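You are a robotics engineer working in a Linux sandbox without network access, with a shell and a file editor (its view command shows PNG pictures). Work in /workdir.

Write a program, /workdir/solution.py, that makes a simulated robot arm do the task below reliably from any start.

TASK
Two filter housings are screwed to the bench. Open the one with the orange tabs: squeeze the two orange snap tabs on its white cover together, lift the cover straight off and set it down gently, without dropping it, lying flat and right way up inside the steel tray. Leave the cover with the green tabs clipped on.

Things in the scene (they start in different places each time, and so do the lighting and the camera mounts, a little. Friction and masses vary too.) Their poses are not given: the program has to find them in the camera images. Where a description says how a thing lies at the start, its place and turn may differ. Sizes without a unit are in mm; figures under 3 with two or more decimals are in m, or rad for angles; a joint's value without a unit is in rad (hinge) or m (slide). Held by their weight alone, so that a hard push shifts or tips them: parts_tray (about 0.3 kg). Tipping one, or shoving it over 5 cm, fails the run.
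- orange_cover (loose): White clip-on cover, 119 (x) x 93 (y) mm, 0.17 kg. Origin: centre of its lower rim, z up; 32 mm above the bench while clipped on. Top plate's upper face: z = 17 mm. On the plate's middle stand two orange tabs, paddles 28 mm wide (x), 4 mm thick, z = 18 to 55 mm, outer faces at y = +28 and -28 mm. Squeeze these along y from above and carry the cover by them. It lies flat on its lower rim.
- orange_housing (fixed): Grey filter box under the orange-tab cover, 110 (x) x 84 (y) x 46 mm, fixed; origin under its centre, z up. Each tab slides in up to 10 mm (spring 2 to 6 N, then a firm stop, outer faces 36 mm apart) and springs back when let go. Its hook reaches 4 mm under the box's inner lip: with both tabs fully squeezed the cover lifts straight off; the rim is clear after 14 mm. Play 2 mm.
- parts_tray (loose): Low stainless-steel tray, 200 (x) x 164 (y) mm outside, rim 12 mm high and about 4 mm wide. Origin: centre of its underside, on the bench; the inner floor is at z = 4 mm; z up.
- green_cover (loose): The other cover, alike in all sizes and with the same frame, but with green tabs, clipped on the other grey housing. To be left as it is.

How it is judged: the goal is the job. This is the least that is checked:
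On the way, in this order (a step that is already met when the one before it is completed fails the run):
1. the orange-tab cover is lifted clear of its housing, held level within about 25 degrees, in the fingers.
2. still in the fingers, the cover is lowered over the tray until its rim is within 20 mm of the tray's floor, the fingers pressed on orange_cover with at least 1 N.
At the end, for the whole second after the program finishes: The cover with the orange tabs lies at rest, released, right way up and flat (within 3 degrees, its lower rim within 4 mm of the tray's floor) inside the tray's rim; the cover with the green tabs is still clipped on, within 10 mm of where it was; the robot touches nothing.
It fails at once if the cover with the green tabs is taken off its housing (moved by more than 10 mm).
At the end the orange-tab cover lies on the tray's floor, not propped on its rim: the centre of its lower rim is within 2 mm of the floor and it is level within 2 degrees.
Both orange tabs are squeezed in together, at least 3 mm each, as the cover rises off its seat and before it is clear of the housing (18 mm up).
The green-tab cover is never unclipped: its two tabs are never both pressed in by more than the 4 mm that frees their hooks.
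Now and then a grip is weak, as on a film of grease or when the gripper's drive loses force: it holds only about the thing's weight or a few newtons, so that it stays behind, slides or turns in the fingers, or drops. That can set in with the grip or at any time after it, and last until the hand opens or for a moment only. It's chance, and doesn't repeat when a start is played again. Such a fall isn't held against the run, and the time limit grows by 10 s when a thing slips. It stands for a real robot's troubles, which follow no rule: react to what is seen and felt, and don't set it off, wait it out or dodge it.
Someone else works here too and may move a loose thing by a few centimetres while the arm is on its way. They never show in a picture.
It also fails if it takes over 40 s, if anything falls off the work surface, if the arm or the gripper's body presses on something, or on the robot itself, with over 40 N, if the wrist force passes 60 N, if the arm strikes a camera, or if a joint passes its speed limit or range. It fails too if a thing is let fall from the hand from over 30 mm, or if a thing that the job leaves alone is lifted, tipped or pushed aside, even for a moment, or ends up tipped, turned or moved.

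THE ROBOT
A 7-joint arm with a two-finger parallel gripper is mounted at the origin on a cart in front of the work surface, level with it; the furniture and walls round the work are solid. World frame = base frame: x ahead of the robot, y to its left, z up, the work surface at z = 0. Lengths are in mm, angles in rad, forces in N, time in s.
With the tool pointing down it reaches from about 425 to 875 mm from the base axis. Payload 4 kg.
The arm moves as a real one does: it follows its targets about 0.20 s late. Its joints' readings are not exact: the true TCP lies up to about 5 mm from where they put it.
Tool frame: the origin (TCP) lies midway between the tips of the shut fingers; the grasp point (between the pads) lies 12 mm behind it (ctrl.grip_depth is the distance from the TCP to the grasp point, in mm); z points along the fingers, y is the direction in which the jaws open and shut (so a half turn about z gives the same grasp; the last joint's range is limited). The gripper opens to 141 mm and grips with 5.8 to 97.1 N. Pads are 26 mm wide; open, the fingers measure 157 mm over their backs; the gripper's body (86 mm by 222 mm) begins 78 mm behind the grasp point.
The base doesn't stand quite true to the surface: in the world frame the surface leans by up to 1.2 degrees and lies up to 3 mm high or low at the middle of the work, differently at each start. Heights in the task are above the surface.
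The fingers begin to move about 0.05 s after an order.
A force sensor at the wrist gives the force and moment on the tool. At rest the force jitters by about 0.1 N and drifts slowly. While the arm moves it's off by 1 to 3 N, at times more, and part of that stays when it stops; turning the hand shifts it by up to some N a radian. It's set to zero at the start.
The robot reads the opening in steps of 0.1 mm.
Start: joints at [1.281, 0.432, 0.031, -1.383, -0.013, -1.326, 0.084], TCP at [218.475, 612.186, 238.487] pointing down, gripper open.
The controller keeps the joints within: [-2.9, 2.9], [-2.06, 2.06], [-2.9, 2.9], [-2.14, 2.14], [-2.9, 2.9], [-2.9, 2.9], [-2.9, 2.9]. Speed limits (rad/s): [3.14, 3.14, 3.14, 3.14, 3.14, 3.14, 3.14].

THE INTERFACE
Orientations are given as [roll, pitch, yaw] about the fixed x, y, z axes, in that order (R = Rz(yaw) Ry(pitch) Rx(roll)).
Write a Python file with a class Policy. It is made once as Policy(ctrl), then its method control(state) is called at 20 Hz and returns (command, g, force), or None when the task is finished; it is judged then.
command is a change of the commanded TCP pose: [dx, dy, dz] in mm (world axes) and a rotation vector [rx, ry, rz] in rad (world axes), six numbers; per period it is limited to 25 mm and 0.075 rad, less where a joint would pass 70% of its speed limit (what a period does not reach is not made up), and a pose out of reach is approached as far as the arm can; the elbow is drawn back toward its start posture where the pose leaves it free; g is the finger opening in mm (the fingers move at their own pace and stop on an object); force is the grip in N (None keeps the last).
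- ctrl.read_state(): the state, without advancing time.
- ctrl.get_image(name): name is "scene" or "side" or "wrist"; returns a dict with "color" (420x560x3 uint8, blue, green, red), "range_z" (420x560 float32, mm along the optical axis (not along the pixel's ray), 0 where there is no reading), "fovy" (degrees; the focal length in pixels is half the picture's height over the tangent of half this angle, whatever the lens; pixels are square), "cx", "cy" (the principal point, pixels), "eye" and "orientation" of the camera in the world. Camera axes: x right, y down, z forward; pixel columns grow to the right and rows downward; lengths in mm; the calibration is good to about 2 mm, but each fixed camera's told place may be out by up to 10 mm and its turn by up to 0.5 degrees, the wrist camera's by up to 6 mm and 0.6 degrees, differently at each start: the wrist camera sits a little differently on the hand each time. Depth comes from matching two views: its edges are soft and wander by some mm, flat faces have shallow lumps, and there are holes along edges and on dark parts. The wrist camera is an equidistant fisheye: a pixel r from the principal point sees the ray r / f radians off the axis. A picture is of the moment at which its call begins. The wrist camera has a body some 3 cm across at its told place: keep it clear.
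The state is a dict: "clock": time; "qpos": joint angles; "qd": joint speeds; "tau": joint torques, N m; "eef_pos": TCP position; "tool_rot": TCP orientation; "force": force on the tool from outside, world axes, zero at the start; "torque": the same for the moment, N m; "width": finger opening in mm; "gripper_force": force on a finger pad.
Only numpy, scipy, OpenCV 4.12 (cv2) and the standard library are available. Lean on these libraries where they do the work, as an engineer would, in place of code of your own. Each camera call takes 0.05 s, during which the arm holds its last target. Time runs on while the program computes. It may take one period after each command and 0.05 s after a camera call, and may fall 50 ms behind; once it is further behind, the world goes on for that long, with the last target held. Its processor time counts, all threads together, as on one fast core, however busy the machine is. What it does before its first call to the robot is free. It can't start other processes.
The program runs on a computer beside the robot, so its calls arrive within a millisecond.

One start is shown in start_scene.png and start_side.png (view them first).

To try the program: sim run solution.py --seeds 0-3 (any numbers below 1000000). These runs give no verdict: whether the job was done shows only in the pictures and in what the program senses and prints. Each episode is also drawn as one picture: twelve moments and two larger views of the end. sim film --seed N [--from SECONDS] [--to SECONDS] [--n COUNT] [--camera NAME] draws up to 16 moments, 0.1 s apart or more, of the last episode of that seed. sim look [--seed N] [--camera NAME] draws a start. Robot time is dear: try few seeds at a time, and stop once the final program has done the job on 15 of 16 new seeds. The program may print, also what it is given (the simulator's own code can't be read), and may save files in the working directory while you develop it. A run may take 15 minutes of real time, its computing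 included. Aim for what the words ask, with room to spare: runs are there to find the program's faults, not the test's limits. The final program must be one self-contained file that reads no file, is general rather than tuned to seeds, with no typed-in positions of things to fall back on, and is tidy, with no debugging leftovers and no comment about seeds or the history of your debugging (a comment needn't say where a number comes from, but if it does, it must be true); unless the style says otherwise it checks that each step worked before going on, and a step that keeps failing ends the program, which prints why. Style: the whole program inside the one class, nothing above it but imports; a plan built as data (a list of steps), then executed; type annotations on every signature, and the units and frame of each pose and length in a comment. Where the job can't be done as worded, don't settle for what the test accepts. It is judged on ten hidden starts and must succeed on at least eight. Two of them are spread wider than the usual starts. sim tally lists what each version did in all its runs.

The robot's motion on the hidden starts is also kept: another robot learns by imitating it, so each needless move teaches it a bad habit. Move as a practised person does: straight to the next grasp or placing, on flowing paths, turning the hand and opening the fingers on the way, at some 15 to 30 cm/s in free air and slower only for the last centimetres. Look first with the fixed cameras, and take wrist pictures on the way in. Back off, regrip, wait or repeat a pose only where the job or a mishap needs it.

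View /workdir/start_scene.png

View /workdir/start_side.png

```bash
cd /workdir; ls -la; sim --help; sim run --help; sim look --help; sim film --help; python3 -c "import numpy,scipy,cv2,sys;print(sys.version)"; nproc
```

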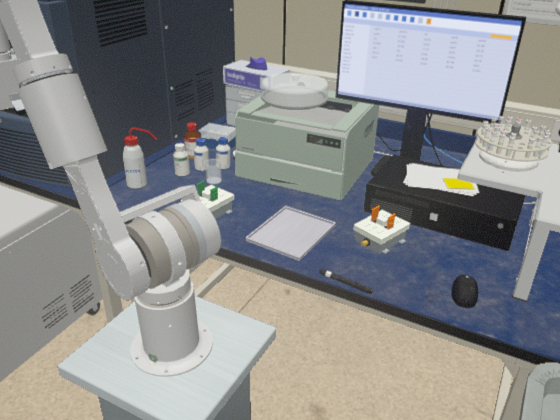

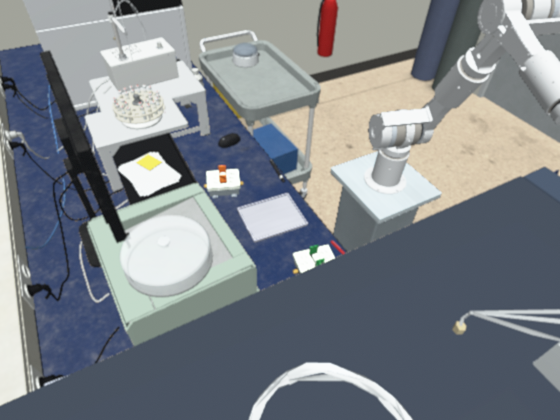

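```text
total 664
drwxr-xr-x  3 agent agent   4096 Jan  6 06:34 .
drwxr-xr-x 23 root  root    4096 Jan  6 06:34 ..
drwxr-xr-x  2 agent agent   4096 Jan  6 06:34 pics
-rw-r--r--  1 agent agent 383426 Jan  1  1970 start_scene.png
-rw-r--r--  1 agent agent 280044 Jan  1  1970 start_side.png
usage: sim [-h] {run,look,film,tally} ...

positional arguments:
  {run,look,film,tally}

options:
  -h, --help            show this help message and exit
usage: sim run [-h] [--seeds SEEDS] [--film] program

positional arguments:
  program

options:
  -h, --help     show this help message and exit
  --seeds SEEDS
  --film
usage: sim look [-h] [--seed SEED] [--camera CAMERA]

options:
  -h, --help       show this help message and exit
  --seed SEED
  --camera CAMERA
usage: sim film [-h] [--seed SEED] [--from START] [--to STOP] [--n N]
                [--camera CAMERA]

options:
  -h, --help       show this help message and exit
  --seed SEED
  --from START
  --to STOP
  --n N
  --camera CAMERA
3.13.15 (main, Aug  5 2026, 12:25:43) [GCC 15.3.0]
4
```

```bash
cd /workdir; for s in 0 1 2 3; do sim look --seed $s; done; sim look --seed 0 --camera wrist; ls pics
```

```text
picture: /workdir/pics/look_1.png
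picture: /workdir/pics/look_2.png
picture: /workdir/pics/look_3.png
picture: /workdir/pics/look_4.png
picture: /workdir/pics/look_5.png
look_1.png
look_2.png
look_3.png
look_4.png
look_5.png
```

```bash
cd /workdir; python3 -c "
import cv2,numpy as np
im=[cv2.imread(f'pics/look_{i}.png') for i in range(1,6)]
print([i.shape for i in im])
cv2.imwrite('pics/m.png',np.vstack([np.hstack(im[:2]),np.hstack(im[2:4])]))"
```

View /workdir/pics/m.png

View /workdir/pics/look_5.png

```text
[(420, 560, 3), (420, 560, 3), (420, 560, 3), (420, 560, 3), (420, 560, 3)]
```

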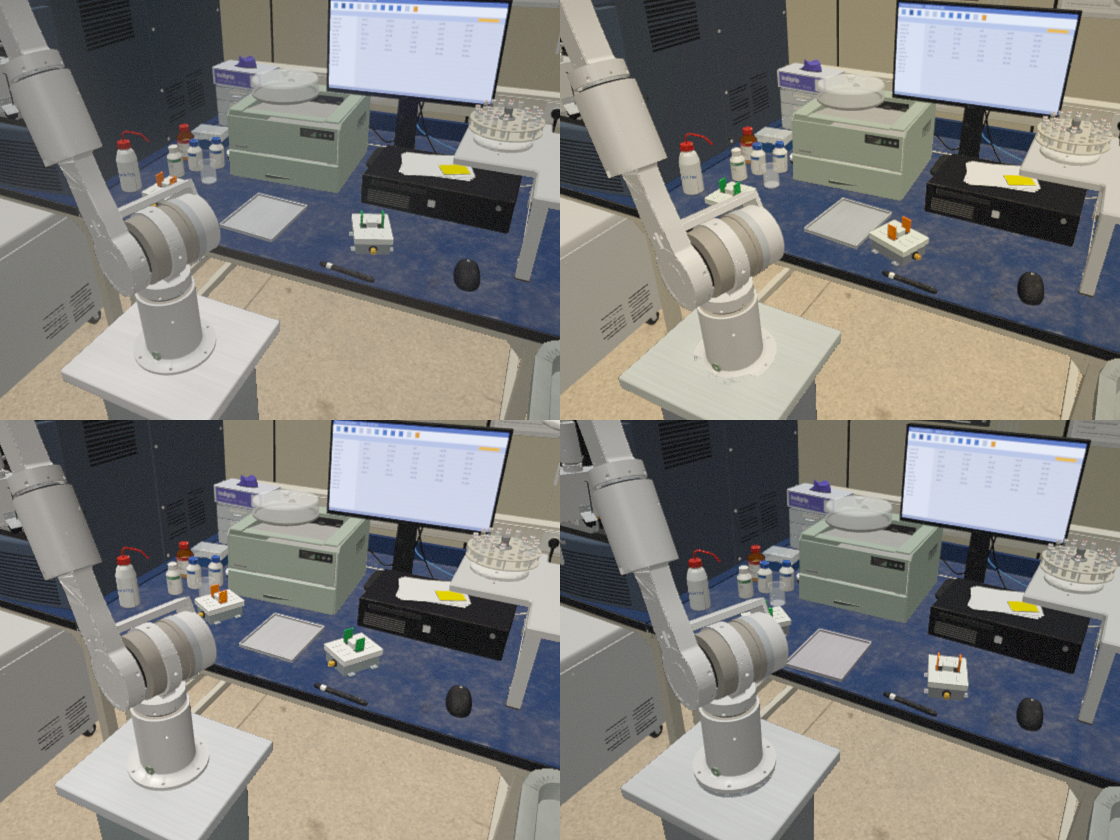

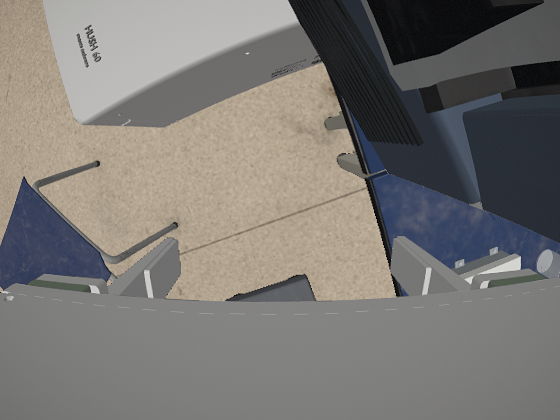

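```bash
cd /workdir; mkdir -p d; cat > cap.py <<'E'
import pickle,time,os
class Policy:
    def __init__(s,ctrl):
        s.c=ctrl
    def control(s,st):
        d={n:s.c.get_image(n) for n in('scene','side','wrist')}
        d['st']=st
        n=len([f for f in os.listdir('/workdir/d') if f.startswith('s')])
        pickle.dump(d,open(f'/workdir/d/s{n}.pk','wb'))
        print(n,st,s.c.grip_depth,[a for a in dir(s.c) if a[0]!='_'])
        for k in('scene','side','wrist'): print(k,{a:b for a,b in d[k].items() if a not in('color','range_z')})
        return None
E
sim run cap.py --seeds 0-0; sim run cap.py --seeds 1-5 | grep -v '^ ' | cut -c1-200; ls d
```

```text
seed 0: ran (1.45 s)
  peaks (forces smoothed over 0.04 s; joint_speed as a share of its limit): {'wrist_N': 0.09, 'joint_speed': 0.0}
  printed:
    0 {'clock': 0.0, 'qpos': array([ 1.28395305,  0.43252232,  0.03418778, -1.38341234, -0.00985391,
           -1.3235043 ,  0.08575277]), 'qd': array([-0.00064823, -0.00177383, -0.00225742,  0.00028587,  0.00090167,
            0.00332385,  0.00023415]), 'tau': array([-3.67669598e-01, -4.45566074e+01, -2.21472831e+00,  1.87681661e+01,
           -1.21186665e+00, -1.08962382e-01,  3.64561278e-02]), 'eef_pos': array([213.81321109, 614.81723704, 238.09810821]), 'tool_rot': array([-3.13663666e+00, -1.98169937e-03,  1.23162056e+00]), 'force': array([0., 0., 0.]), 'torque': array([-0.00305568, -0.00197653, -0.00459623]), 'gripper_force': 0.0, 'width': 140.452} 11.5 ['MotionError', 'get_image', 'grip_depth', 'read_state']
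    scene {'fovy': 43.646216254304, 'cx': 281.6641889165019, 'cy': 210.28283952203708, 'eye': array([-593.92179235, -560.06495501,  751.20682529]), 'orientation': array([-2.09244556,  0.04194521, -1.1205359 ])}
    side {'fovy': 55.8791766202257, 'cx': 275.1962286574585, 'cy': 217.99433261858948, 'eye': array([ 919.02288866,  798.59939671, 1017.67408138]), 'orientation': array([-2.38713084e+00, -1.45192266e-03,  2.65190797e+00])}
    wrist {'fovy': 65.70646984690485, 'cx': 279.2184665677407, 'cy': 211.90084597329334, 'eye': array([236.44975136, 682.21235282, 434.54882335]), 'orientation': array([ 2.91274358,  0.00535899, -0.33874976])}
1 run
seed 1: ran (1.45 s)
seed 2: ran (1.45 s)
seed 3: ran (1.45 s)
seed 4: ran (1.45 s)
seed 5: ran (1.45 s)
5 run
s0.pk
s1.pk
s2.pk
s3.pk
s4.pk
s5.pk
```

```bash
cd /workdir; cat > u.py <<'E'
import pickle,numpy as np,cv2
from scipy.spatial.transform import Rotation as Ro
def cloud(im,fish=False):
    z=im['range_z'];h,w=z.shape;f=h/2/np.tan(np.radians(im['fovy'])/2)
    u,v=np.meshgrid((np.arange(w)-im['cx'])/f,(np.arange(h)-im['cy'])/f)
    if fish:
        r=np.hypot(u,v)+1e-9;k=np.tan(r)/r;u=u*k;v=v*k
    P=np.stack([u*z,v*z,z],-1)
    return P@Ro.from_euler('xyz',im['orientation']).as_matrix().T+im['eye']
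def top(P,C,ok,x=(250,1000),y=(-600,800),s=1.5):
    p=P[ok];c=C[ok];o=np.argsort(p[:,2]);p=p[o];c=c[o]
    H=int((x[1]-x[0])/s);W=int((y[1]-y[0])/s)
    A=np.zeros((H,W,3),np.uint8);Z=np.zeros((H,W),np.uint8)
    i=((x[1]-p[:,0])/s).astype(int);j=((y[1]-p[:,1])/s).astype(int)
    m=(i>1)&(i<H-2)&(j>1)&(j<W-2)
    for a in(0,1):
      for b in(0,1):
        A[i[m]+a,j[m]+b]=c[m];Z[i[m]+a,j[m]+b]=np.clip(p[m,2]+20,1,255)
    Zc=cv2.applyColorMap(Z,cv2.COLORMAP_TURBO);Zc[Z==0]=0
    return A,Zc
E
python3 -c "
from u import *
rows=[]
for n in (0,1):
  d=pickle.load(open(f'd/s{n}.pk','rb'))
  for k in('scene','side'):
    P=cloud(d[k]);rows.append(np.hstack(top(P,d[k]['color'],d[k]['range_z']>0)))
cv2.imwrite('pics/m.png',np.vstack(rows[:3]))
ims=[pickle.load(open(f'd/s{n}.pk','rb'))['side']['color'] for n in range(6)]
cv2.imwrite('pics/m2.png',np.vstack([np.hstack(ims[:3]),np.hstack(ims[3:])]))
for n in range(6):
  d=pickle.load(open(f'd/s{n}.pk','rb'));st=d['st'];R=Ro.from_euler('xyz',st['tool_rot'])
  print(R.inv().apply(d['wrist']['eye']-st['eef_pos']),(R.inv()*Ro.from_euler('xyz',d['wrist']['orientation'])).as_matrix().round(3).tolist(),d['scene']['eye'],d['side']['eye'])
"
```

View /workdir/pics/m.png

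View /workdir/pics/m2.png

```text
[  71.47613135   -2.0489974  -196.30171248] [[0.0, -0.973, -0.229], [1.0, 0.0, -0.0], [0.0, -0.229, 0.973]] [-593.92179235 -560.06495501  751.20682529] [ 919.02288866  798.59939671 1017.67408138]
[  71.47053546   -1.88930855 -196.13854587] [[0.0, -0.973, -0.229], [1.0, 0.0, -0.0], [0.0, -0.229, 0.973]] [-602.78319327 -559.19274799  746.74769885] [ 938.9216102   797.55069174 1037.73438422]
[  71.47847743   -1.90842552 -196.29508506] [[0.0, -0.973, -0.229], [1.0, 0.0, -0.0], [0.0, -0.229, 0.973]] [-604.15518226 -540.48423648  736.26174858] [ 897.78443923  805.27795704 1033.47651185]
[  71.46057251   -1.67399863 -196.29100242] [[-0.0, -0.973, -0.229], [1.0, -0.0, -0.0], [0.0, -0.229, 0.973]] [-563.65432769 -531.28316679  771.56537153] [ 953.36346774  815.58197967 1021.69507604]
[  71.46834146   -1.90233497 -196.30983117] [[0.0, -0.973, -0.229], [1.0, 0.0, -0.0], [0.0, -0.229, 0.973]] [-574.47328334 -523.13923096  795.8900945 ] [ 938.24526186  817.99374729 1026.37967313]
[  71.48257847   -1.97426003 -196.1525992 ] [[0.0, -0.973, -0.229], [1.0, 0.0, -0.0], [0.0, -0.229, 0.973]] [-586.98904834 -534.00153918  745.53566655] [ 946.50624047  787.11152651 1029.52430527]
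```

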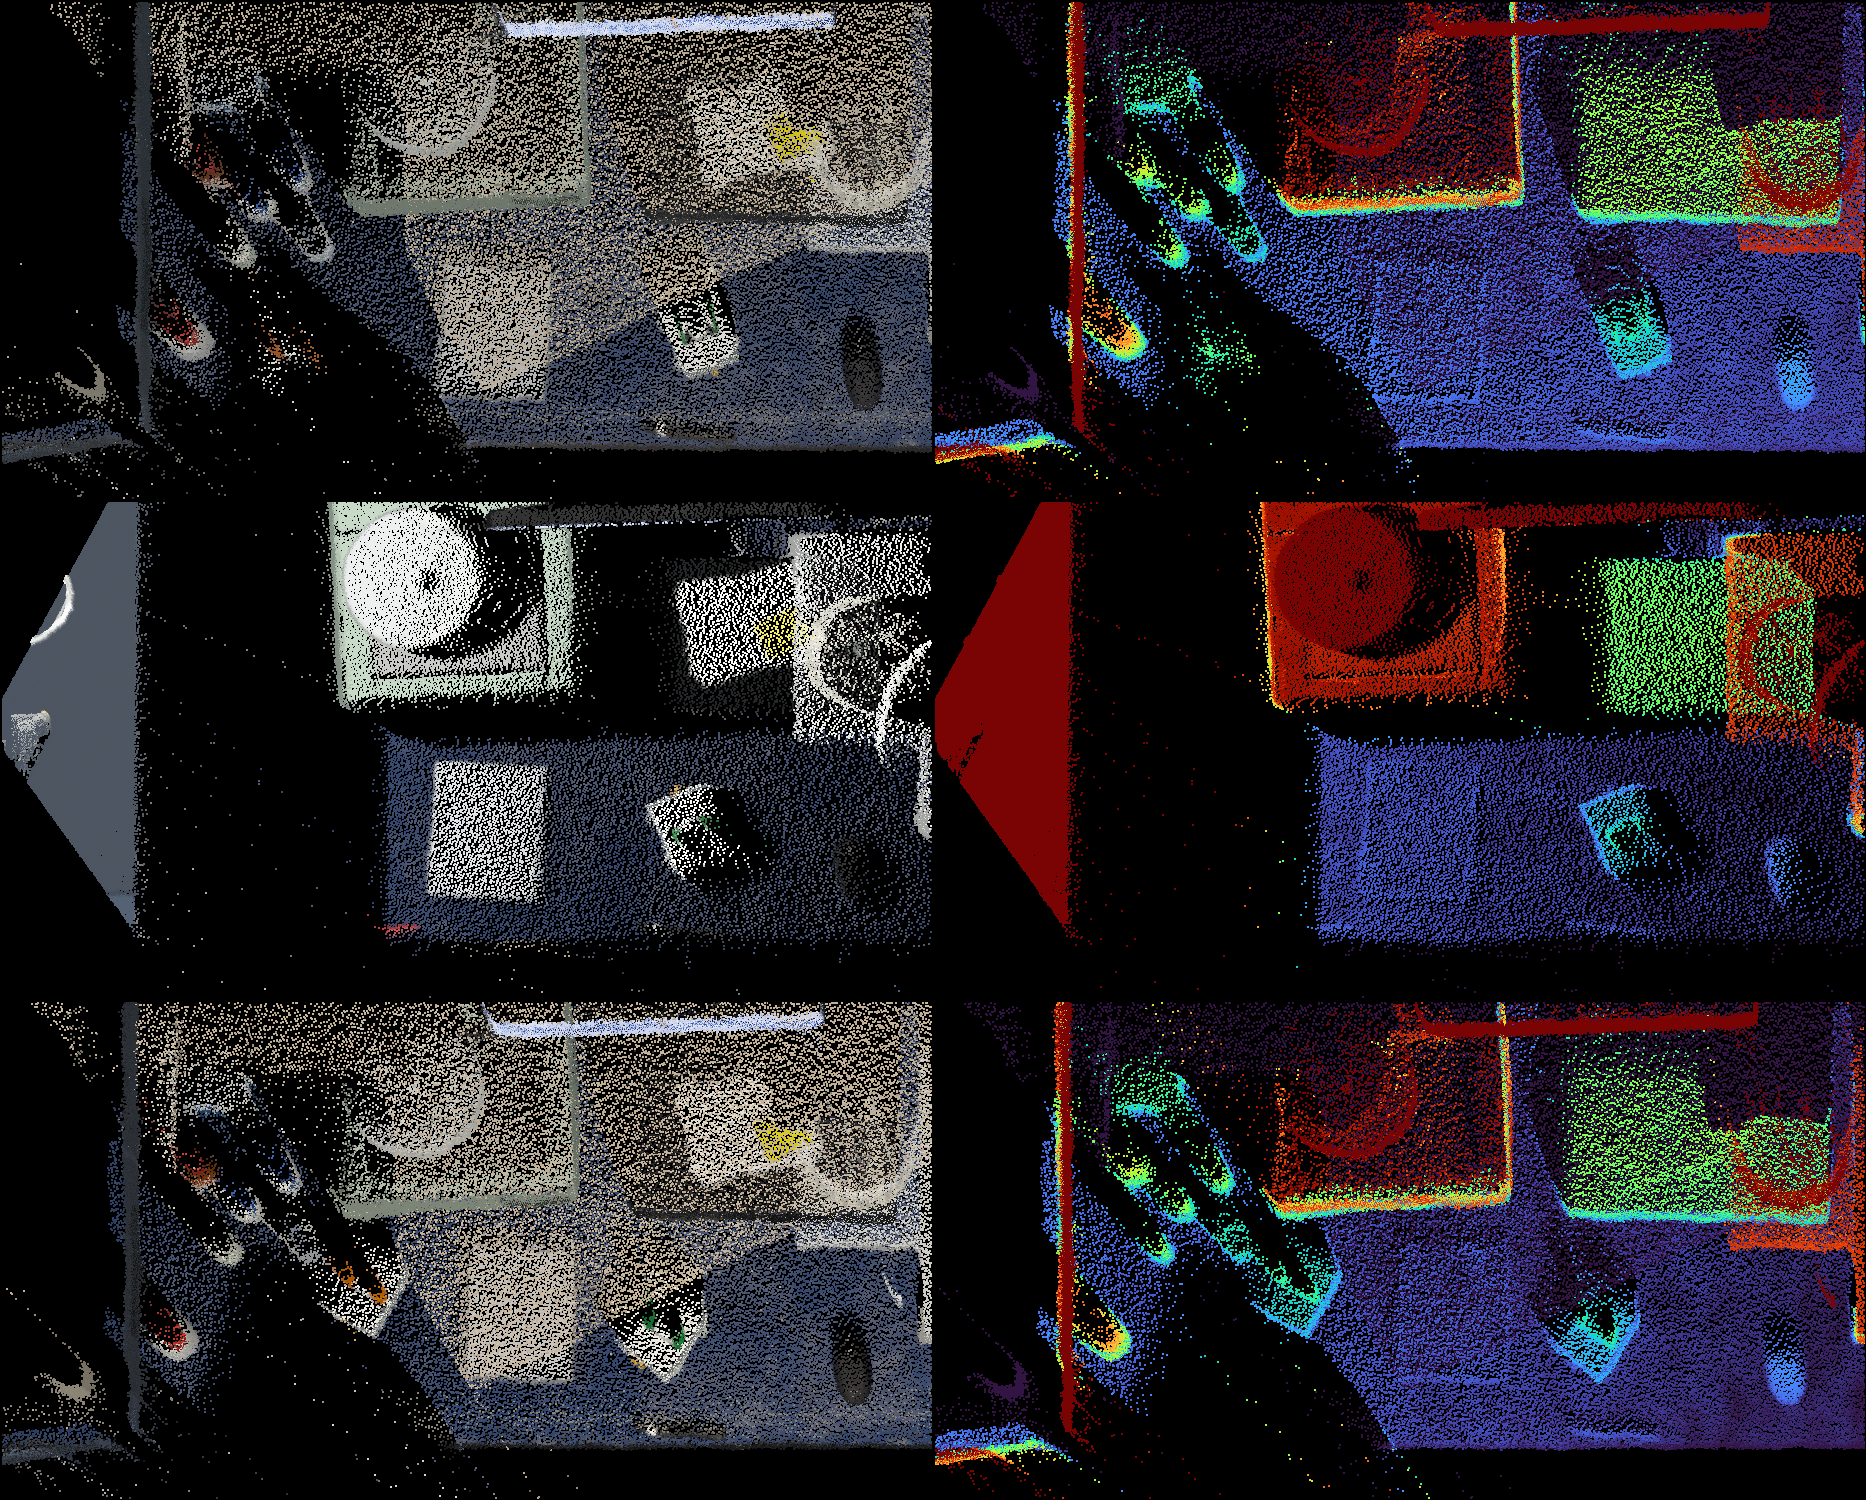

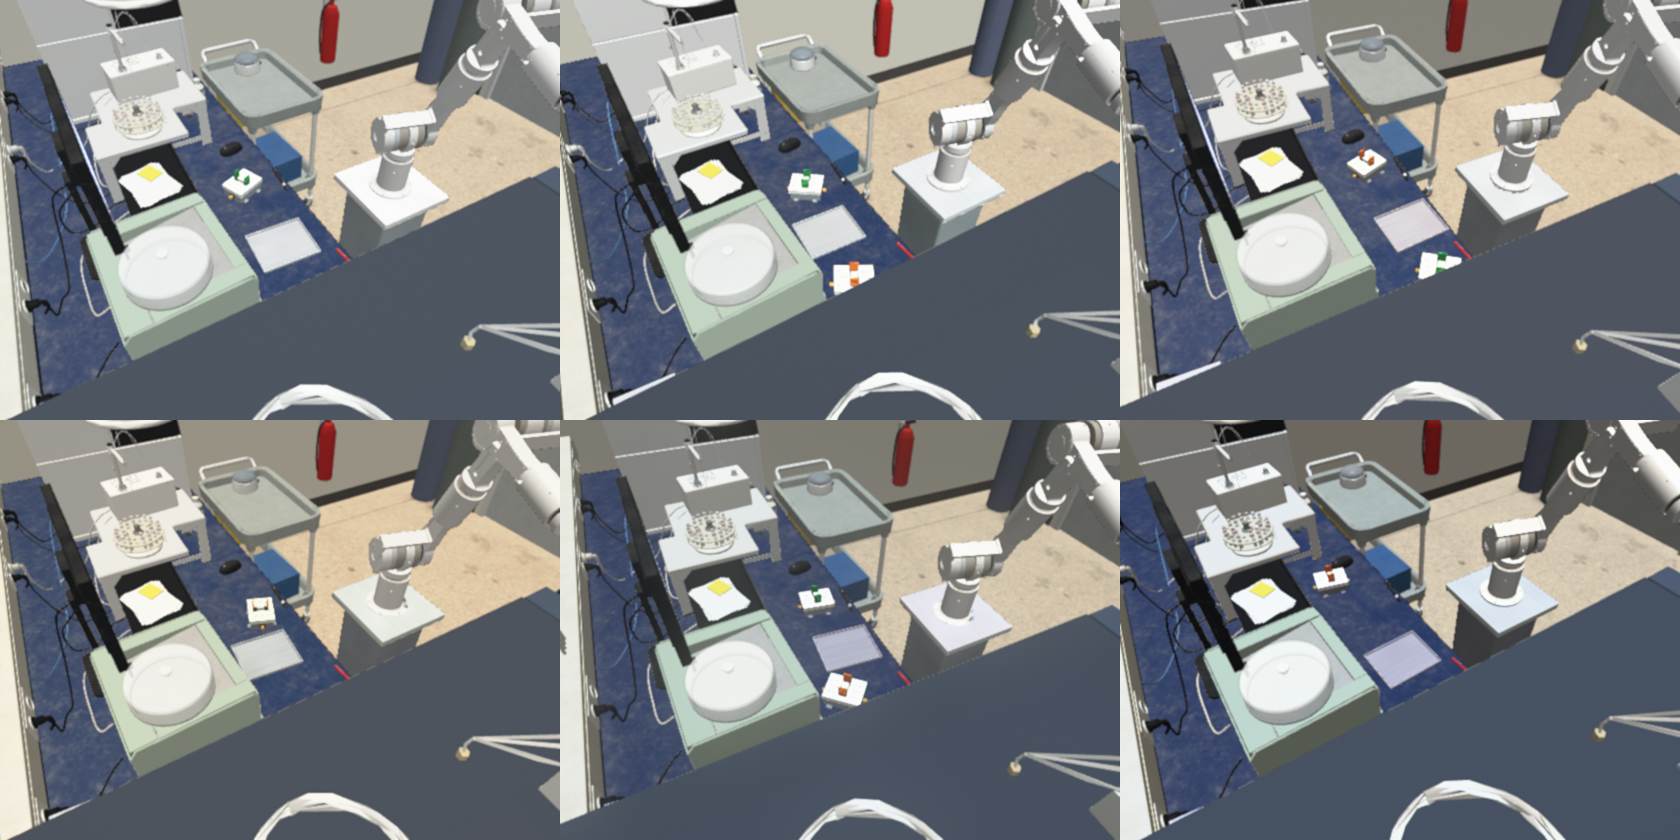

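```bash
cd /workdir; cat > ex.py <<'E'
import pickle,numpy as np
from scipy.spatial.transform import Rotation as Ro
class Policy:
    def __init__(s,ctrl):
        s.c=ctrl;s.g=s.run()
    def control(s,st):
        s.st=st
        return next(s.g,None)
    def run(s):
        L=[];S=[]
        p=s.st['eef_pos'].copy();yaw=s.st['tool_rot'][2]
        for tgt,ty,n,g in(([400,400,240],.7,28,80),([465,385,130],.5,16,80),([465,385,130],.5,10,80),([465,385,200],.5,10,36),([510,70,170],0,30,36),([510,70,170],0,10,36)):
            d=(np.array(tgt)-p)/n;dy=(ty-yaw)/n;p=np.array(tgt,float);yaw=ty
            for i in range(n):
                if i%7==6 or i==n-1:
                    L.append({'st':s.c.read_state(),'wrist':s.c.get_image('wrist')})
                    if i==n-1:L[-1]['scene']=s.c.get_image('scene');L[-1]['side']=s.c.get_image('side')
                S.append(s.st)
                yield np.r_[d,0,0,dy],g,20
        pickle.dump((L,S),open('/workdir/d/ex.pk','wb'))
E
sim run ex.py --seeds 0-0; python3 -c "
from u import *
L,S=pickle.load(open('d/ex.pk','rb'))
for l in L:print(l['st']['clock'],l['st']['eef_pos'].round(1),l['st']['width'],l['st']['force'].round(1),l['st']['qpos'].round(2))
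ims=[l['wrist']['color'] for l in L][:16]
while len(ims)<16:ims.append(ims[0]*0)
cv2.imwrite('pics/m.png',np.vstack([np.hstack(ims[i:i+4]) for i in range(0,16,4)]))"
```

View /workdir/pics/m.png

```text
seed 0: ran (8.0 s)
  peaks (forces smoothed over 0.04 s; joint_speed as a share of its limit): {'wrist_N': 2.99, 'joint_speed': 0.1}
seed 0 drawn, picture: /workdir/pics/film_7_0.png
1 run
0.3 [233.5 595.4 240.2] 111.148 [-0.4  0.5  0.4] [ 1.26  0.41  0.01 -1.41 -0.   -1.32  0.09]
0.7 [281.4 540.7 239.4] 80.068 [-0.3 -0.1 -0. ] [ 1.2   0.37 -0.04 -1.48  0.02 -1.29  0.11]
1.1 [327.1 487.4 239.7] 80.068 [ 0.7 -0.1 -0.3] [ 1.13  0.33 -0.09 -1.53  0.03 -1.28  0.12]
1.5 [372.9 434.3 240.1] 80.068 [ 1.1  0.3 -0.1] [ 1.05  0.32 -0.14 -1.56  0.04 -1.27  0.12]
2.0 [412.3 398.3 225.1] 80.068 [ 1.2 -1.   0.6] [ 0.98  0.33 -0.16 -1.58  0.06 -1.23  0.13]
2.4 [442.5 389.7 176.1] 80.068 [ 1.3 -0.8 -0.5] [ 0.93  0.4  -0.17 -1.6   0.07 -1.15  0.16]
2.55 [453.8 385.6 157.9] 80.068 [ 1.1 -1.  -0. ] [ 0.91  0.42 -0.17 -1.61  0.08 -1.12  0.18]
3.05 [467.4 384.5 131.3] 80.068 [ 1.6 -1.  -0. ] [ 0.88  0.46 -0.16 -1.61  0.08 -1.07  0.2 ]
3.25 [468.4 383.8 130.2] 80.068 [ 1.6 -1.   0.1] [ 0.87  0.46 -0.15 -1.62  0.08 -1.07  0.2 ]
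3.75 [467.3 380.  145. ] 50.61599999999999 [ 1.3 -0.9 -0.7] [ 0.86  0.45 -0.13 -1.6   0.06 -1.11  0.21]
3.95 [469.9 382.5 170. ] 36.26 [ 1.2 -0.5 -0.7] [ 0.85  0.42 -0.13 -1.57  0.06 -1.15  0.22]
4.45 [474.2 357.5 198.5] 35.964 [ 2.  -0.  -0.5] [ 0.82  0.38 -0.13 -1.57  0.05 -1.19  0.23]
4.85 [484.5 284.3 191.3] 35.964 [ 1.8 -1.8 -0.4] [ 0.75  0.34 -0.18 -1.65  0.06 -1.16  0.22]
5.25 [494.3 212.  184.1] 35.964 [ 1.7 -2.6  0.4] [ 0.67  0.31 -0.22 -1.71  0.07 -1.13  0.2 ]
5.65 [504.5 139.9 177. ] 35.964 [0.7 0.6 0.5] [ 0.56  0.3  -0.25 -1.75  0.08 -1.1   0.18]
5.8 [509.3 108.6 174.6] 35.964 [ 2.4 -2.1  0.1] [ 0.52  0.3  -0.26 -1.76  0.09 -1.1   0.16]
6.3 [514.4  68.5 171.5] 35.964 [ 1.4 -2.2 -0. ] [ 0.45  0.3  -0.27 -1.77  0.09 -1.09  0.15]
6.5 [514.5  66.5 170.1] 35.964 [ 1.5 -2.  -0. ] [ 0.43  0.3  -0.26 -1.77  0.09 -1.09  0.15]
```

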